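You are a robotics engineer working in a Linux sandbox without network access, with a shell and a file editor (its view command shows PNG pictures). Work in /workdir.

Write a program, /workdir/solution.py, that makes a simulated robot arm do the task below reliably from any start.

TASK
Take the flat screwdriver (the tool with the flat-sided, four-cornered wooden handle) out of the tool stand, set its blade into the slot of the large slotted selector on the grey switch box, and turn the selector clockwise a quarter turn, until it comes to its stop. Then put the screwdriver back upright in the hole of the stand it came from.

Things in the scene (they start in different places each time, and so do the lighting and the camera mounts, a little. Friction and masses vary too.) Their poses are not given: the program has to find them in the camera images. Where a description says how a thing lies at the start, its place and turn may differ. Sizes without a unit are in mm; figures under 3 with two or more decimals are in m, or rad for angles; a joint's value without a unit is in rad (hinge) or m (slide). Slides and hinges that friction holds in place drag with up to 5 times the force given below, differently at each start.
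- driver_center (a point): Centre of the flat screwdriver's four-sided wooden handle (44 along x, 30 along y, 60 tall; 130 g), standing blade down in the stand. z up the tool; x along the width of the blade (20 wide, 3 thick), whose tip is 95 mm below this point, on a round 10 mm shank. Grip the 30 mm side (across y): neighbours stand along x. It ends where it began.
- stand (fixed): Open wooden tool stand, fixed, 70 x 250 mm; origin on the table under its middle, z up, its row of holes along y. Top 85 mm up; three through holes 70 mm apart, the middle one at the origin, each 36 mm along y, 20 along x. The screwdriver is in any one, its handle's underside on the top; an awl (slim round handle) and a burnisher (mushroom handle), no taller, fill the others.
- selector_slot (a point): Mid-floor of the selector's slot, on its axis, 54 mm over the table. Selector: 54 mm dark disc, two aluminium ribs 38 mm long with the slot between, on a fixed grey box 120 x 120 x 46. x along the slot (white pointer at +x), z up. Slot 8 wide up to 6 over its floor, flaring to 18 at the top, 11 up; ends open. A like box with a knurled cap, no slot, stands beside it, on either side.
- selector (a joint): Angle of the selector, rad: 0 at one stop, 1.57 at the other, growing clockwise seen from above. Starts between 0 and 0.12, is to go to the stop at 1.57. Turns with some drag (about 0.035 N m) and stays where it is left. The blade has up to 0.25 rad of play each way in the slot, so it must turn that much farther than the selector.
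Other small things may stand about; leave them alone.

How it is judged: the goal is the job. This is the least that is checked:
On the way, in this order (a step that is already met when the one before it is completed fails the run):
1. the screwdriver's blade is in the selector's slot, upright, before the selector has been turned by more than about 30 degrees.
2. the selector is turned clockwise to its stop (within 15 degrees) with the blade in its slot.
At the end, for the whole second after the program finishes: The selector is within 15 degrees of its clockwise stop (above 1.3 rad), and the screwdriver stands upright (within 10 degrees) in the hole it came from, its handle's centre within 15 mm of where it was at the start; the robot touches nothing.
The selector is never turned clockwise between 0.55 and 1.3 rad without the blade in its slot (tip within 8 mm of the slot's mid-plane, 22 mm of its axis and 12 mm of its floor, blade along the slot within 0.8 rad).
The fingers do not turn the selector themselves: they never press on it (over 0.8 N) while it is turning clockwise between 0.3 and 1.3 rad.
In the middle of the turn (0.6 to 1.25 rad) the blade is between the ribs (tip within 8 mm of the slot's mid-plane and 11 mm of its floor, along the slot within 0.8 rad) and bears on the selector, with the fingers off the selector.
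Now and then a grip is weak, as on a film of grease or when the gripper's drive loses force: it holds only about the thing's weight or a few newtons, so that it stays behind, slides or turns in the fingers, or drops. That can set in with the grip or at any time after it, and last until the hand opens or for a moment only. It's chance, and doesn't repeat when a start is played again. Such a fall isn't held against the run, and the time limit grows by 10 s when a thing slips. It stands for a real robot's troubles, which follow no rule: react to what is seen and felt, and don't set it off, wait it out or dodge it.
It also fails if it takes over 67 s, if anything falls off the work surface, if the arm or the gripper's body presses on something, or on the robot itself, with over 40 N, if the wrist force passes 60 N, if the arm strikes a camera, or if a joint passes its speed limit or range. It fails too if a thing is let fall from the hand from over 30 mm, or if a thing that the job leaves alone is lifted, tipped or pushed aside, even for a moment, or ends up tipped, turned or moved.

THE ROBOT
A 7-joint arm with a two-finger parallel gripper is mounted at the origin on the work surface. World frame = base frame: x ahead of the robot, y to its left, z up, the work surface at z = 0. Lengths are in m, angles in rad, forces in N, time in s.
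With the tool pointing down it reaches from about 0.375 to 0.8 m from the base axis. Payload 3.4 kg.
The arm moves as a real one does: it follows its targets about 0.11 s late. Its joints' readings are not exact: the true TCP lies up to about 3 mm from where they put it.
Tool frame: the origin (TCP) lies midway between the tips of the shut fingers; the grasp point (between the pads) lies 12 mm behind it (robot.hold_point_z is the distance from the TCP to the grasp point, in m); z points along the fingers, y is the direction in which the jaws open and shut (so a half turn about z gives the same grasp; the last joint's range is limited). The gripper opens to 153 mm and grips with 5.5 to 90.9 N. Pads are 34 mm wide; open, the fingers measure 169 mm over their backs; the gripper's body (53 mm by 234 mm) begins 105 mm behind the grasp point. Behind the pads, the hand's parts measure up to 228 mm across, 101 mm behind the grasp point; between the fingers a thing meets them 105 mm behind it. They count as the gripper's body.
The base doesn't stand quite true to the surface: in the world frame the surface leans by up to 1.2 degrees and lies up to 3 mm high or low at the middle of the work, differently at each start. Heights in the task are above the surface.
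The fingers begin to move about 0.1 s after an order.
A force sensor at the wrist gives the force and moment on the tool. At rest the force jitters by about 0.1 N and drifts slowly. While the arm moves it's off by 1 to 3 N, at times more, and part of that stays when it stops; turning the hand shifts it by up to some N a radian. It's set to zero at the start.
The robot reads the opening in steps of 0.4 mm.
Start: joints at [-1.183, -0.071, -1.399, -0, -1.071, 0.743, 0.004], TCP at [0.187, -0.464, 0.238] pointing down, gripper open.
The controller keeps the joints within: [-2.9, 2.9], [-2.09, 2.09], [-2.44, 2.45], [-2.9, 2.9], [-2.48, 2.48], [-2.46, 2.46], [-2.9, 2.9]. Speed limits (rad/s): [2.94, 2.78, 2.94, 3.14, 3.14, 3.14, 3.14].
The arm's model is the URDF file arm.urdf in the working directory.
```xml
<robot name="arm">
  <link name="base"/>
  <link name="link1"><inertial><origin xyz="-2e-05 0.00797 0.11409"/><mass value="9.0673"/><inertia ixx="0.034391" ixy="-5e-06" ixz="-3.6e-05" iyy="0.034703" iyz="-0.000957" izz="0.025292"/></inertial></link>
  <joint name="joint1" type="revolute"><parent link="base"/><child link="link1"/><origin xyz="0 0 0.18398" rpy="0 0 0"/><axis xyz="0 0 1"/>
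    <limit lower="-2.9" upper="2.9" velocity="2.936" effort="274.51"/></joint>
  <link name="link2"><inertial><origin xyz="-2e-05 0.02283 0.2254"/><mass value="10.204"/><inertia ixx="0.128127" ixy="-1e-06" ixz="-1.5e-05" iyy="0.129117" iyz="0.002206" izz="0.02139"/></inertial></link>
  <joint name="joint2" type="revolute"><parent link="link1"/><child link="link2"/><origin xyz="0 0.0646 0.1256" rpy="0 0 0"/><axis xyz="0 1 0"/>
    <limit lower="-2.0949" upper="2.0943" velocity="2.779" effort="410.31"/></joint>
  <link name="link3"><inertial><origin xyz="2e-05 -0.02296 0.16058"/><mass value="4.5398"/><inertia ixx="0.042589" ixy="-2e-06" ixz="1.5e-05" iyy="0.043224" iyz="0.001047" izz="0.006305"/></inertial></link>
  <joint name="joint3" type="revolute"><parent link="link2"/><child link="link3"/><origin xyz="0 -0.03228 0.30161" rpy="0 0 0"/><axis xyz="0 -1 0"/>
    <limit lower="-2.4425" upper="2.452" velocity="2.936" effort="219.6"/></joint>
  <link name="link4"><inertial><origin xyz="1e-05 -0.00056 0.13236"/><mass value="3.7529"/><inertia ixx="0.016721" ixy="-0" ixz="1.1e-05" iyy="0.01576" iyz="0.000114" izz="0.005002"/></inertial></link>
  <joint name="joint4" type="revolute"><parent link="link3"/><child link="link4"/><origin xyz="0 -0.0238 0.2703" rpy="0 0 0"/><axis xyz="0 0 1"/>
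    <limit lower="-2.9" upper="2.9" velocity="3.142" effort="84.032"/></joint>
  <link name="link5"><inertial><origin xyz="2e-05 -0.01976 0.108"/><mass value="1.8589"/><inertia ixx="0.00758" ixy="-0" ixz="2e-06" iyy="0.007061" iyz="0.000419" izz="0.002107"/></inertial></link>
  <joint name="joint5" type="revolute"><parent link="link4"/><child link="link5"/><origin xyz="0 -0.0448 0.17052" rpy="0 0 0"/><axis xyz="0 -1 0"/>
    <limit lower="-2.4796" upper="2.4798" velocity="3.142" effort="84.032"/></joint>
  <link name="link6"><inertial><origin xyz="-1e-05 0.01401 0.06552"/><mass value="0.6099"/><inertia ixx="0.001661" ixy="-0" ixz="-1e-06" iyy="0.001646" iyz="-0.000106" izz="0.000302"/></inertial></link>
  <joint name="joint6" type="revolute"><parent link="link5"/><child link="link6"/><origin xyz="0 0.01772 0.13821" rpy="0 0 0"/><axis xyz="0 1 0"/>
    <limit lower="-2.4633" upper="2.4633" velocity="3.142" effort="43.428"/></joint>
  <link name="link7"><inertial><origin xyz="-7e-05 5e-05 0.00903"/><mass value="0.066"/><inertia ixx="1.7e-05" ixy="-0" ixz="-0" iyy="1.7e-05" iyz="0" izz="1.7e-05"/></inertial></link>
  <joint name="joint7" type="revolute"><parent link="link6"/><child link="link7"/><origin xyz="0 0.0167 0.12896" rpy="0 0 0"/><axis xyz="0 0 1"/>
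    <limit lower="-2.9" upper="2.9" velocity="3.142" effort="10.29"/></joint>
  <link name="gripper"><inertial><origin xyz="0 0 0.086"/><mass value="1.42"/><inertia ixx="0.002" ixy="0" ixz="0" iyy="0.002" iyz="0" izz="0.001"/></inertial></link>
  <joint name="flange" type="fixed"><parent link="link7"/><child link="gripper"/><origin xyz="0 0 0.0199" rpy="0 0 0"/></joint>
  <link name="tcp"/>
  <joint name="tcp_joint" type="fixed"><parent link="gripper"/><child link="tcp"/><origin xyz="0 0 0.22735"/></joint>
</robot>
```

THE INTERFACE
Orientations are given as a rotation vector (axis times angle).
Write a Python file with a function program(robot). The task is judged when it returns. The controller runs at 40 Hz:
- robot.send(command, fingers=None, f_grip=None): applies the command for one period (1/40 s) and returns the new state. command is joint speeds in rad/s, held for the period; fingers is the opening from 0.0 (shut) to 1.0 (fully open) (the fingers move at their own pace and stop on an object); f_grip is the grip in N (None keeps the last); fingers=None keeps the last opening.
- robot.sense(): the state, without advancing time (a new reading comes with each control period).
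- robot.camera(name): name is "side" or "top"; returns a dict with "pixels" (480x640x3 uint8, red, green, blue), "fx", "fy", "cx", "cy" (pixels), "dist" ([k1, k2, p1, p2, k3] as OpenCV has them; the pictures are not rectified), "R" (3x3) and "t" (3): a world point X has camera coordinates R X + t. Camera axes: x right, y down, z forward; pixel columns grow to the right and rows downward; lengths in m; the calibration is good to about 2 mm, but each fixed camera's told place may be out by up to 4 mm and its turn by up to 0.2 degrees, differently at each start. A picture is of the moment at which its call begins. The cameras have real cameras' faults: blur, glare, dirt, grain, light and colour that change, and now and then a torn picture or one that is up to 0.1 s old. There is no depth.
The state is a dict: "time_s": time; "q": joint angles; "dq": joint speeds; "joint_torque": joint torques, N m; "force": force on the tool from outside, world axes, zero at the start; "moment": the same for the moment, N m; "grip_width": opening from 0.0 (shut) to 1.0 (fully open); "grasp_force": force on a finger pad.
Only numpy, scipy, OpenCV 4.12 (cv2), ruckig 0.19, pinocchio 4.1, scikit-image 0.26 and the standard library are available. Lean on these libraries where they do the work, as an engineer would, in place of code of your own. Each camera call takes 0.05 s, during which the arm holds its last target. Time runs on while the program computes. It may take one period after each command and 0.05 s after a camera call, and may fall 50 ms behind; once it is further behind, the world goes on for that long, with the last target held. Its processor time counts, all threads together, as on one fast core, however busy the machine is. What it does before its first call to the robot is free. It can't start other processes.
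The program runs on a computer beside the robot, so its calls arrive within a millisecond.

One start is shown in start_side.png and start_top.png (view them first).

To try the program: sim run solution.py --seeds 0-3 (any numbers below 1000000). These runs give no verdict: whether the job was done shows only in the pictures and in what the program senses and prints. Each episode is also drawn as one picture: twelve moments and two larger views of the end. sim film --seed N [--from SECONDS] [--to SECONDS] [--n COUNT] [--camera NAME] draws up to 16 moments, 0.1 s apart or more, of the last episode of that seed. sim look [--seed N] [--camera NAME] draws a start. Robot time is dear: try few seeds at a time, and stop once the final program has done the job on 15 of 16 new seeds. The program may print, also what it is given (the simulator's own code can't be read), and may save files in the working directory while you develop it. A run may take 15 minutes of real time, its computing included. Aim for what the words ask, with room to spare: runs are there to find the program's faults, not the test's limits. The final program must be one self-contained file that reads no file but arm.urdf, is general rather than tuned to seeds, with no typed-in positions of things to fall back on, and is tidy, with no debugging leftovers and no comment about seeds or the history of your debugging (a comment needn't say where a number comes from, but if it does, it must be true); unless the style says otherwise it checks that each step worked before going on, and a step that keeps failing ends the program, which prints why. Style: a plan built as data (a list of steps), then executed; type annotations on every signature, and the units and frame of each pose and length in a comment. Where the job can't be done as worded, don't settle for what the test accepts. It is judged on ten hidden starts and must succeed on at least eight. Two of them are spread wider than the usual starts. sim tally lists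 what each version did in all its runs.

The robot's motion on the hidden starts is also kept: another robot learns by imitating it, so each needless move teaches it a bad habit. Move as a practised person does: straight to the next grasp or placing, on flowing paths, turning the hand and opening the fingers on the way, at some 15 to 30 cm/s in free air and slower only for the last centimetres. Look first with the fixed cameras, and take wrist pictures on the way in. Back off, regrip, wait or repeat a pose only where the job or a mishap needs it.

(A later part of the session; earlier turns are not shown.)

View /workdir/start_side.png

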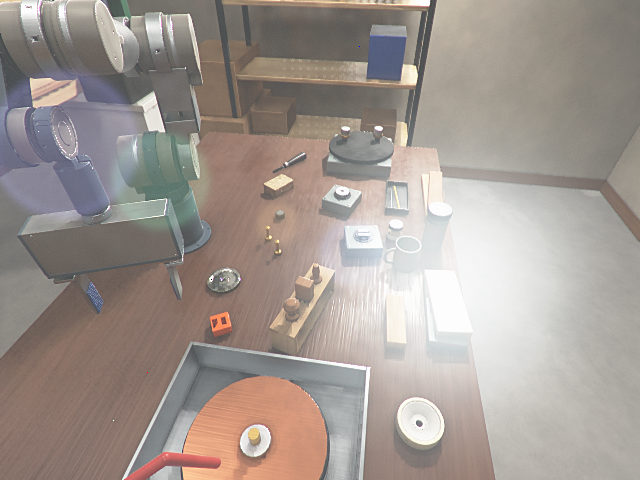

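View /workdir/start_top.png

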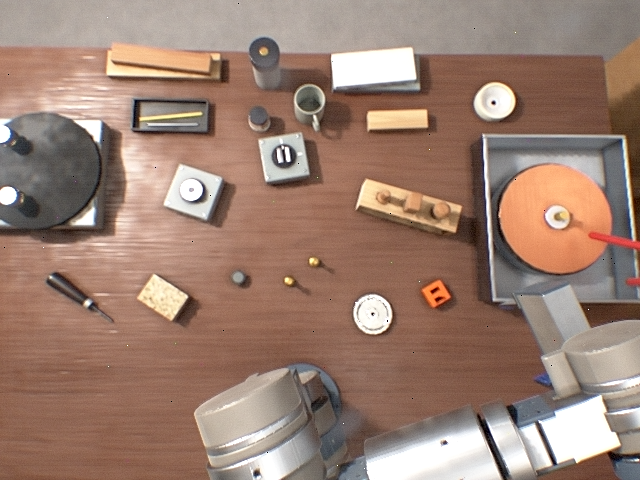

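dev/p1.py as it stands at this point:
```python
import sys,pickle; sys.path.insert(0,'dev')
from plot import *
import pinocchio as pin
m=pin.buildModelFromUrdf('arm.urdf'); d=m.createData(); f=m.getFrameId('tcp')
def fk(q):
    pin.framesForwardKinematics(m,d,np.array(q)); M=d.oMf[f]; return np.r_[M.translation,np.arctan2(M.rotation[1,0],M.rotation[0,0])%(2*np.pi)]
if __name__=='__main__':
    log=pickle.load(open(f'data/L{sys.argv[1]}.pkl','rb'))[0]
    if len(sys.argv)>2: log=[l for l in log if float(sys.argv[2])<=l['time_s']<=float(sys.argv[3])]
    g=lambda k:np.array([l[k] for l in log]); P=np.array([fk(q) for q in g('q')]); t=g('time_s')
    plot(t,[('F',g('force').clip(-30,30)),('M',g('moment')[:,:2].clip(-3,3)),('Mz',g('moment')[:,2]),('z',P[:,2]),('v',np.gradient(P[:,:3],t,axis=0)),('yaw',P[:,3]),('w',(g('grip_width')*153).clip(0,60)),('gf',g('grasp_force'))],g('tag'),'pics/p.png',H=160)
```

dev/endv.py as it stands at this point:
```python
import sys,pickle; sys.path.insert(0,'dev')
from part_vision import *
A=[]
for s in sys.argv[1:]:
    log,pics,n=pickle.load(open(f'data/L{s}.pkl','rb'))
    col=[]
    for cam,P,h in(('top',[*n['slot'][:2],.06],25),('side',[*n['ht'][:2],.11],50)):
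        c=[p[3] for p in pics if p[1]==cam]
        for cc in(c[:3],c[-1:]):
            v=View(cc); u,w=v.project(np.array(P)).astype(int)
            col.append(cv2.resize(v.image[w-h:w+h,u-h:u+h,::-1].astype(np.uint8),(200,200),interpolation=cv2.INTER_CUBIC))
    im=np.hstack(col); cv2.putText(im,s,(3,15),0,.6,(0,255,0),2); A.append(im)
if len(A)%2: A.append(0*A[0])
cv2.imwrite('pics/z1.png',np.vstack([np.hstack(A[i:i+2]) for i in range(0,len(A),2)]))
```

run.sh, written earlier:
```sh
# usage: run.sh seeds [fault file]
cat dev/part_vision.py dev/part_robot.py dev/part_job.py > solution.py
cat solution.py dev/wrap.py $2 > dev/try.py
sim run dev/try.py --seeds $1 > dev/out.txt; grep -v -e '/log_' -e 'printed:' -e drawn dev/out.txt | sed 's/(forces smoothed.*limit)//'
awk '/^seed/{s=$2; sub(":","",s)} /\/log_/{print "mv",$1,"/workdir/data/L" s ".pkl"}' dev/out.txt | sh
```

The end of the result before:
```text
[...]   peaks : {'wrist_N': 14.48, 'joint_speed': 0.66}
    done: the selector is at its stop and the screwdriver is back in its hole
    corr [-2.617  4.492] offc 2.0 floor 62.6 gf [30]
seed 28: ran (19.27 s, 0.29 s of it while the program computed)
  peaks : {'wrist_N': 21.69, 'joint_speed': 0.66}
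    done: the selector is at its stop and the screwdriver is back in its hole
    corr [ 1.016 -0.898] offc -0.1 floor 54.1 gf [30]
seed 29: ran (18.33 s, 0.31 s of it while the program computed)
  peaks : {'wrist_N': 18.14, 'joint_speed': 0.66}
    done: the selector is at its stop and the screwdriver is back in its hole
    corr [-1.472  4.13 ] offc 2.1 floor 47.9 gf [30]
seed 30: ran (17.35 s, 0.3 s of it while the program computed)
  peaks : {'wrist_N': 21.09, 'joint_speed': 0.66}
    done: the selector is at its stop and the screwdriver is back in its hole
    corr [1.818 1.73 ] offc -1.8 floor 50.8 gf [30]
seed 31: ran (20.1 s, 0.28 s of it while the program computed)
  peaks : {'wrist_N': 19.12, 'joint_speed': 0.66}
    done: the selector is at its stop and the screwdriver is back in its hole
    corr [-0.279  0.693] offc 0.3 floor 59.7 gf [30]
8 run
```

```bash
cd /workdir; cat > dev/hid.py <<'E'
import sys,pickle; sys.path.insert(0,'dev')
from p1 import *
for s in sys.argv[1:]:
    log,pics,n=pickle.load(open(f'data/L{s}.pkl','rb'))
    f=lambda t:[l for l in log if l['tag']==t]
    T=f('turn_selector'); C=f('carry_to_slot')[:55]; B=f('carry_to_stand')[-50:]
    mm=lambda L:max(np.linalg.norm((l['moment']-L[0]['moment'])[:2]) for l in L)/.3
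    print(s,'put-grasp z %.1f'%((fk(f('set_down')[-1]['q'])-fk(f('grip_driver')[-1]['q']))[2]*1e3),'side N: out %.1f seat %.1f turn %.1f in %.1f'%(mm(C[8:]),mm(f('seat_blade')),mm(T),mm(B)),'stop rel %.2f'%(fk(T[-1]['q'])[3]-n['job']['zero_yaw']+1.82),'q7',np.round([g(l['q'][6] for l in log) for g in(min,max)],2),'t',[len(f(t)) for t in('seat_blade','ease_blade','set_down')])
E
python dev/hid.py 16 17 18 19 24 25 26 27 28 29 30 31
cat > dev/f1.py <<'E'
def FAULT(s,tag,t,fingers,f):
    if tag=='carry_to_slot' and not s.mem.get('done'):
        if s.job.arm.pose[2]<.146: return .031/.153,f
        s.mem['done']=1
    return fingers,f
E
cat > dev/f2.py <<'E'
def FAULT(s,tag,t,fingers,f):
    if tag in('carry_to_slot','carry_to_stand') and t>2 and s.mem.get(tag,0)<2:
        s.mem[tag]=s.mem.get(tag,0)+1; return .0315/.153,f
    return fingers,f
E
cat > dev/f3.py <<'E'
def FAULT(s,tag,t,fingers,f):
    if tag=='seat_blade' and not s.mem.get('done'):
        if fingers>.033/.153: s.mem['done']=1
        elif s.job.arm.pose[2]<.141: return .0305/.153,f
    if tag=='turn_selector' and t>.9 and not s.mem.get('w'): s.mem['w']=1; return fingers,5.5
    return fingers,f
E
cat > dev/f5.py <<'E'
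def FAULT(s,tag,t,fingers,f):
    if tag=='grip_driver' and not s.mem.get('done'):
        s.mem['done']=1; s.job.axis=s.job.axis+.012*heading(s.job.zero_yaw+np.pi/2)
    return fingers,f
E
sh dev/run.sh 28 dev/f1.py; python dev/p1.py 28; cp pics/p.png pics/pa.png;  sh dev/run.sh 30 dev/f2.py; python dev/p1.py 30; cp pics/p.png pics/pb.png; sh dev/run.sh 25 dev/f3.py;  python dev/p1.py 25; cp pics/p.png pics/pc.png; sh dev/run.sh 19 dev/f5.py;  python dev/p1.py 19
```

```text
seed 28: ran (22.85 s, 0.28 s of it while the program computed)
  peaks : {'wrist_N': 13.34, 'joint_speed': 0.66}
    6.0 s: could not carry it to the slot: the screwdriver slipped out of the fingers
    done: the selector is at its stop and the screwdriver is back in its hole
    corr [1.209 0.545] offc 1.1 floor 54.1 gf [ 0 30]
1 run
seed 30: ran (17.32 s, 0.28 s of it while the program computed)
  peaks : {'wrist_N': 51.78, 'joint_speed': 0.66}
    the grip is weak or has shifted: gripping again
    done: the selector is at its stop and the screwdriver is back in its hole
    corr [1.818 1.73 ] offc -1.8 floor 53.7 gf [ 0 30]
1 run
seed 25: ran (24.2 s, 0.3 s of it while the program computed)
  peaks : {'wrist_N': 12.07, 'joint_speed': 0.66}
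    the grip is weak or has shifted: gripping again
    12.0 s: could not turn the selector to its stop: the grip gave way in the turn
    the grip is weak or has shifted: gripping again
    done: the selector is at its stop and the screwdriver is back in its hole
    corr [2.184 0.937] offc -1.9 floor 41.7 gf [ 0  5 30]
1 run
seed 19: ran (44.54 s, 0.27 s of it while the program computed)
  peaks : {'wrist_N': 32.86, 'joint_speed': 0.66}
    the grip is weak or has shifted: gripping again
    12.3 s: could not turn the selector to its stop: the stop was not felt where it should be
    24.2 s: could not turn the selector to its stop: the stop was not felt where it should be
    done: the selector is at its stop and the screwdriver is back in its hole
    corr [-1.937 -2.643] offc 3.2 floor 42.3 gf [ 0 30]
1 run
Traceback (most recent call last):
  File "/workdir/dev/hid.py", line 8, in <module>
    print(s,'put-grasp z %.1f'%((fk(f('set_down')[-1]['q'])-fk(f('grip_driver')[-1]['q']))[2]*1e3),'side N: out %.1f seat %.1f turn %.1f in %.1f'%(mm(C[8:]),mm(f('seat_blade')),mm(T),mm(B)),'stop rel %.2f'%(fk(T[-1]['q'])[3]-n['job']['zero_yaw']+1.82),'q7',np.round([g(l['q'][6] for l in log) for g in(min,max)],2),'t',[len(f(t)) for t in('seat_blade','ease_blade','set_down')])
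                                                                                                                                                                                                                                 ~~~~~~~~^^^^^^^^^^^^
KeyError: 'zero_yaw'
```

View /workdir/pics/pb.png

View /workdir/pics/pc.png

View /workdir/pics/p.png

```bash
cd /workdir; python dev/hid.py 24 26 27 29 31;  python dev/endv.py 19 25 28 30 24 26 27 29
```

View /workdir/pics/z1.png

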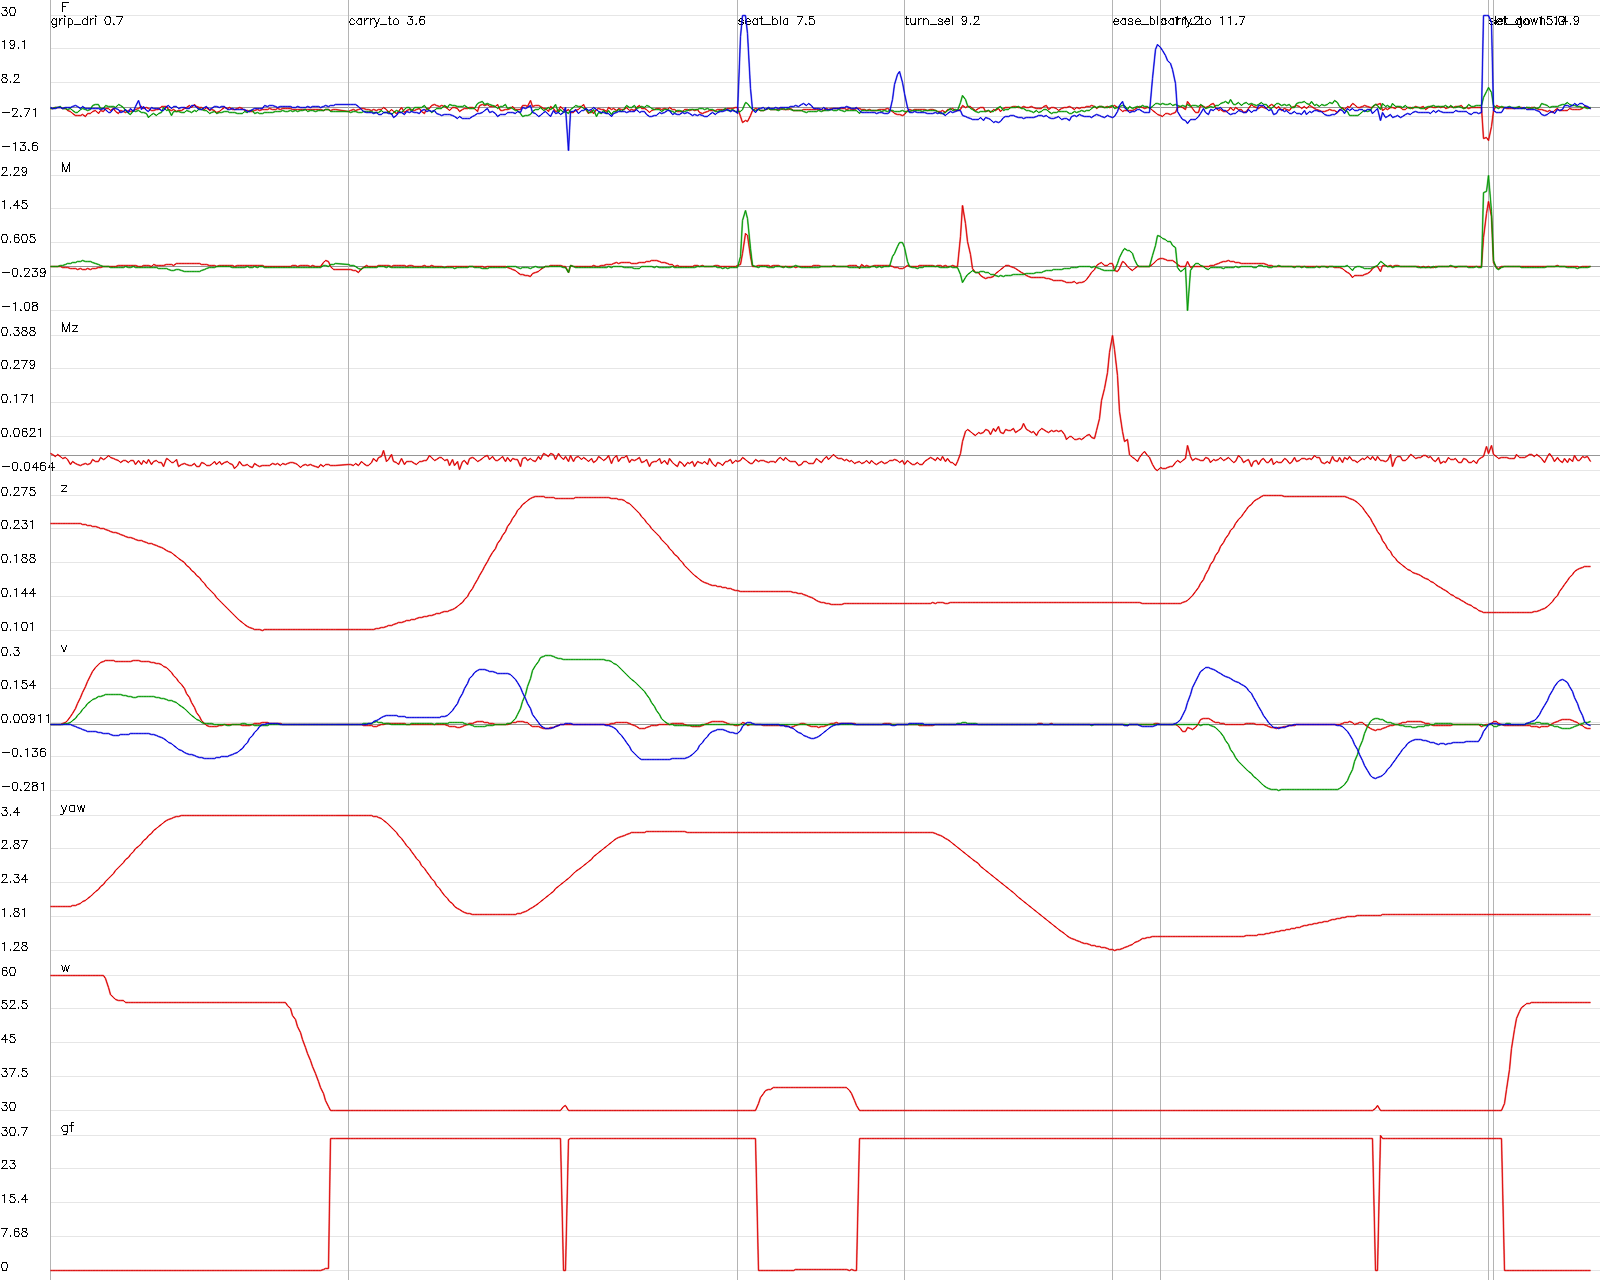

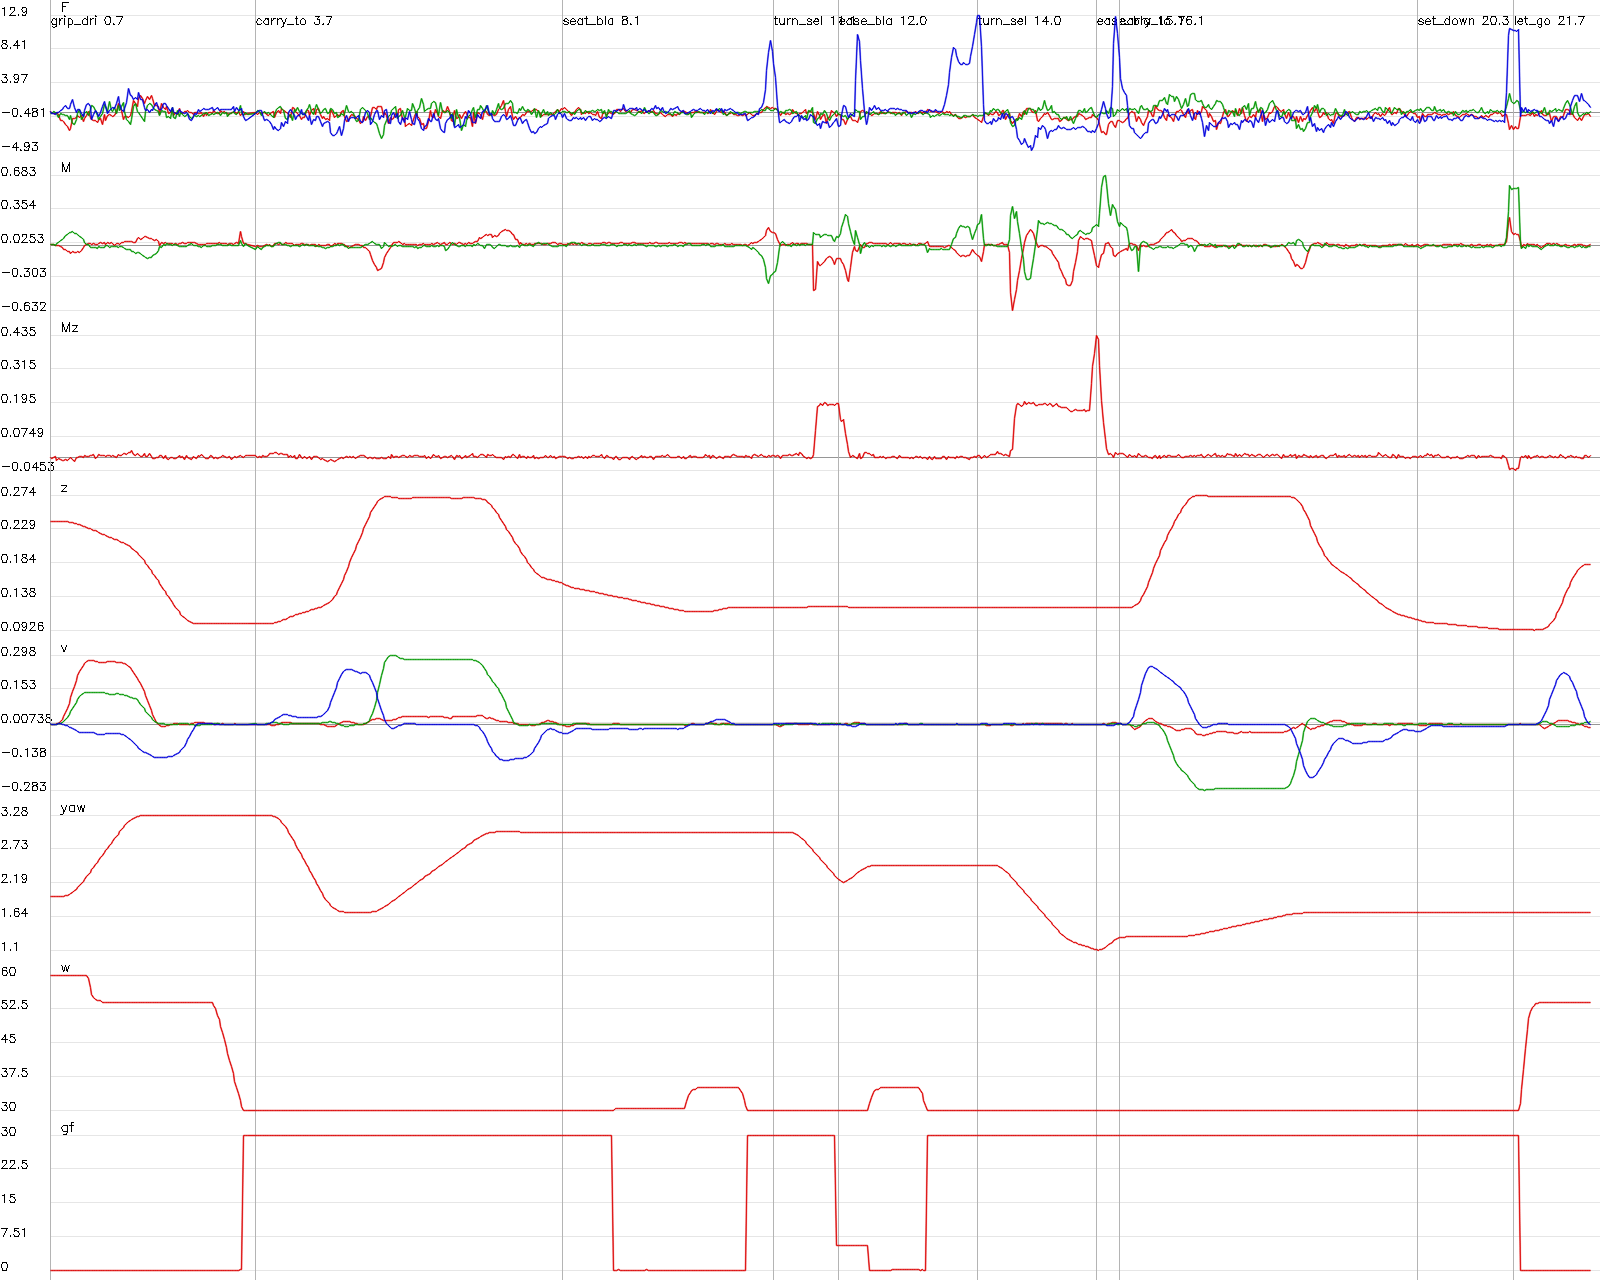

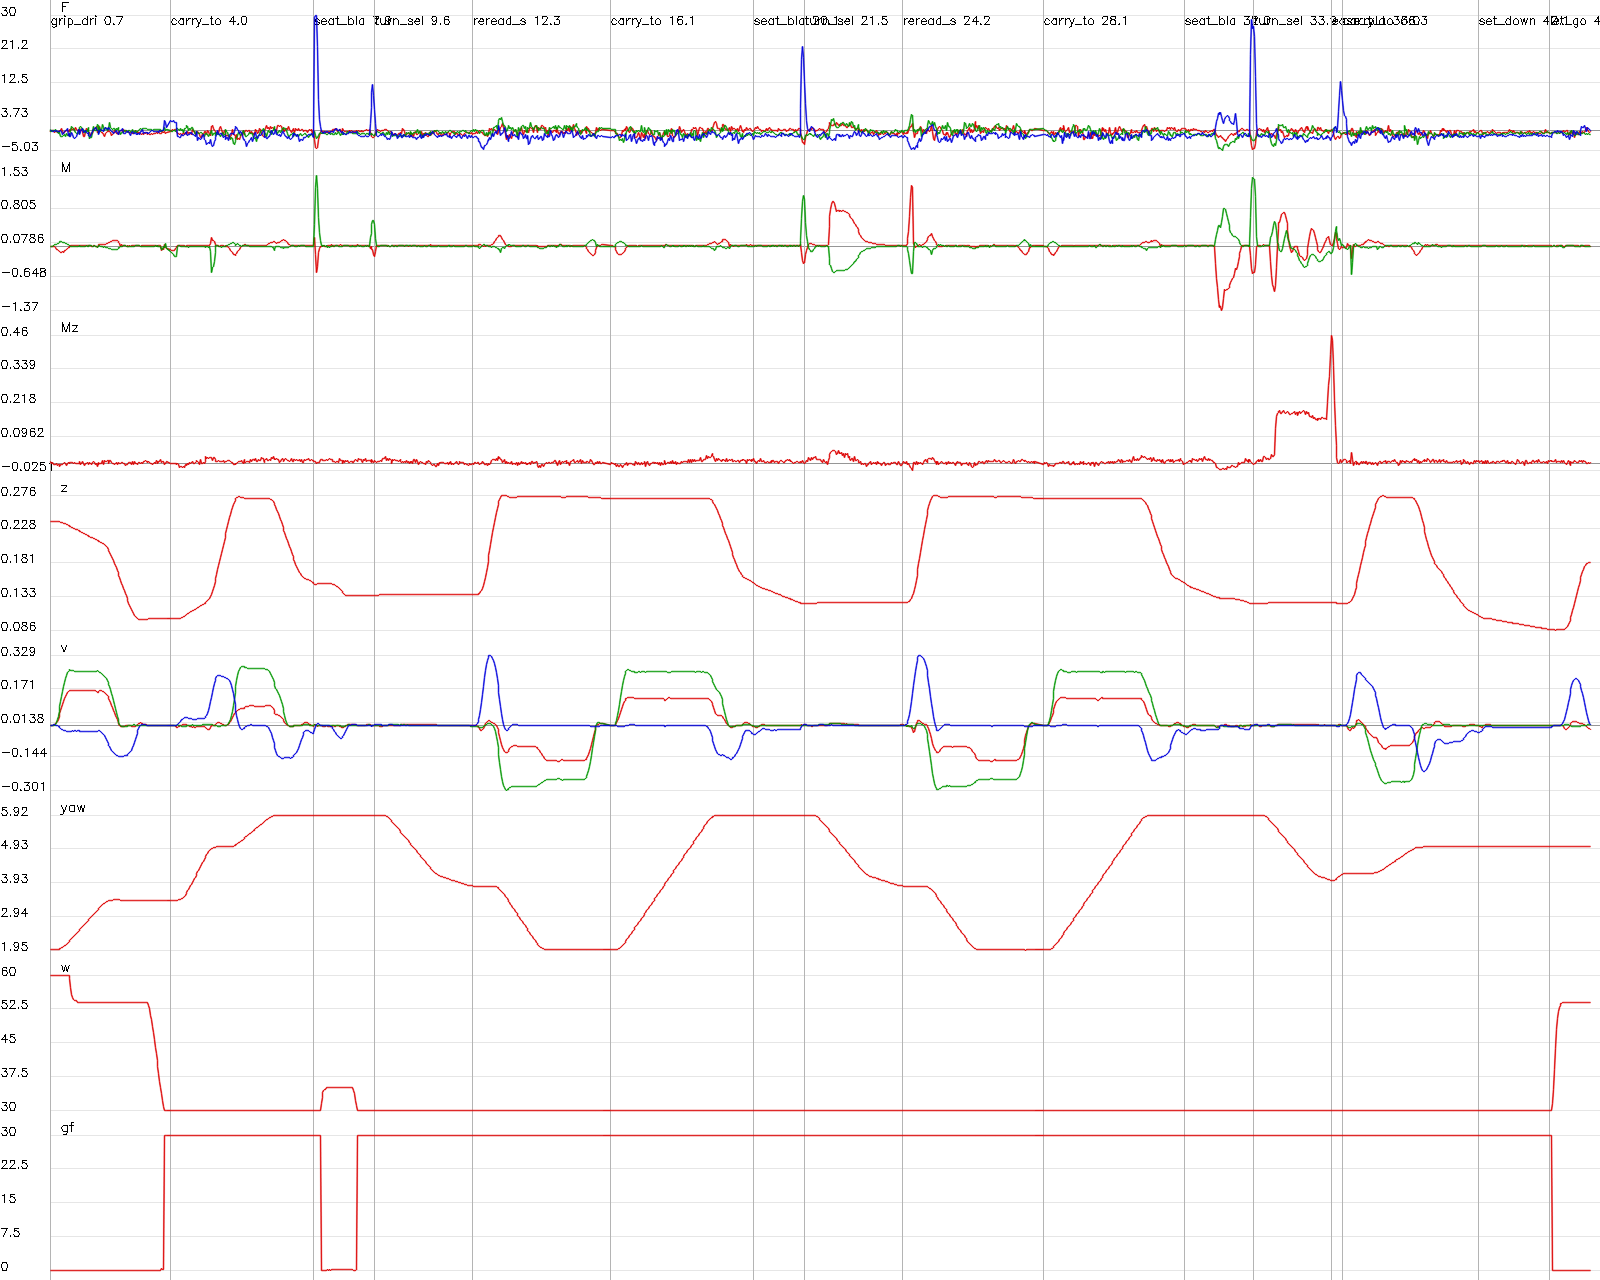

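```text
24 put-grasp z 0.4 side N: out 0.2 seat 5.3 turn 4.1 in 0.1 stop rel -0.11 q7 [-0.93  2.33] t [26, 14, 24]
26 put-grasp z 0.0 side N: out 0.3 seat 3.6 turn 5.3 in 0.1 stop rel -0.11 q7 [-2.07  2.06] t [35, 15, 16]
27 put-grasp z 0.3 side N: out 3.6 seat 2.1 turn 6.1 in 0.3 stop rel -0.12 q7 [-2.4  0. ] t [29, 12, 19]
29 put-grasp z 0.3 side N: out 4.2 seat 3.8 turn 4.8 in 0.1 stop rel -0.12 q7 [-0.4   2.43] t [46, 18, 17]
31 put-grasp z 0.6 side N: out 0.1 seat 3.4 turn 3.4 in 0.1 stop rel -0.11 q7 [-0.81  2.45] t [37, 19, 24]
```

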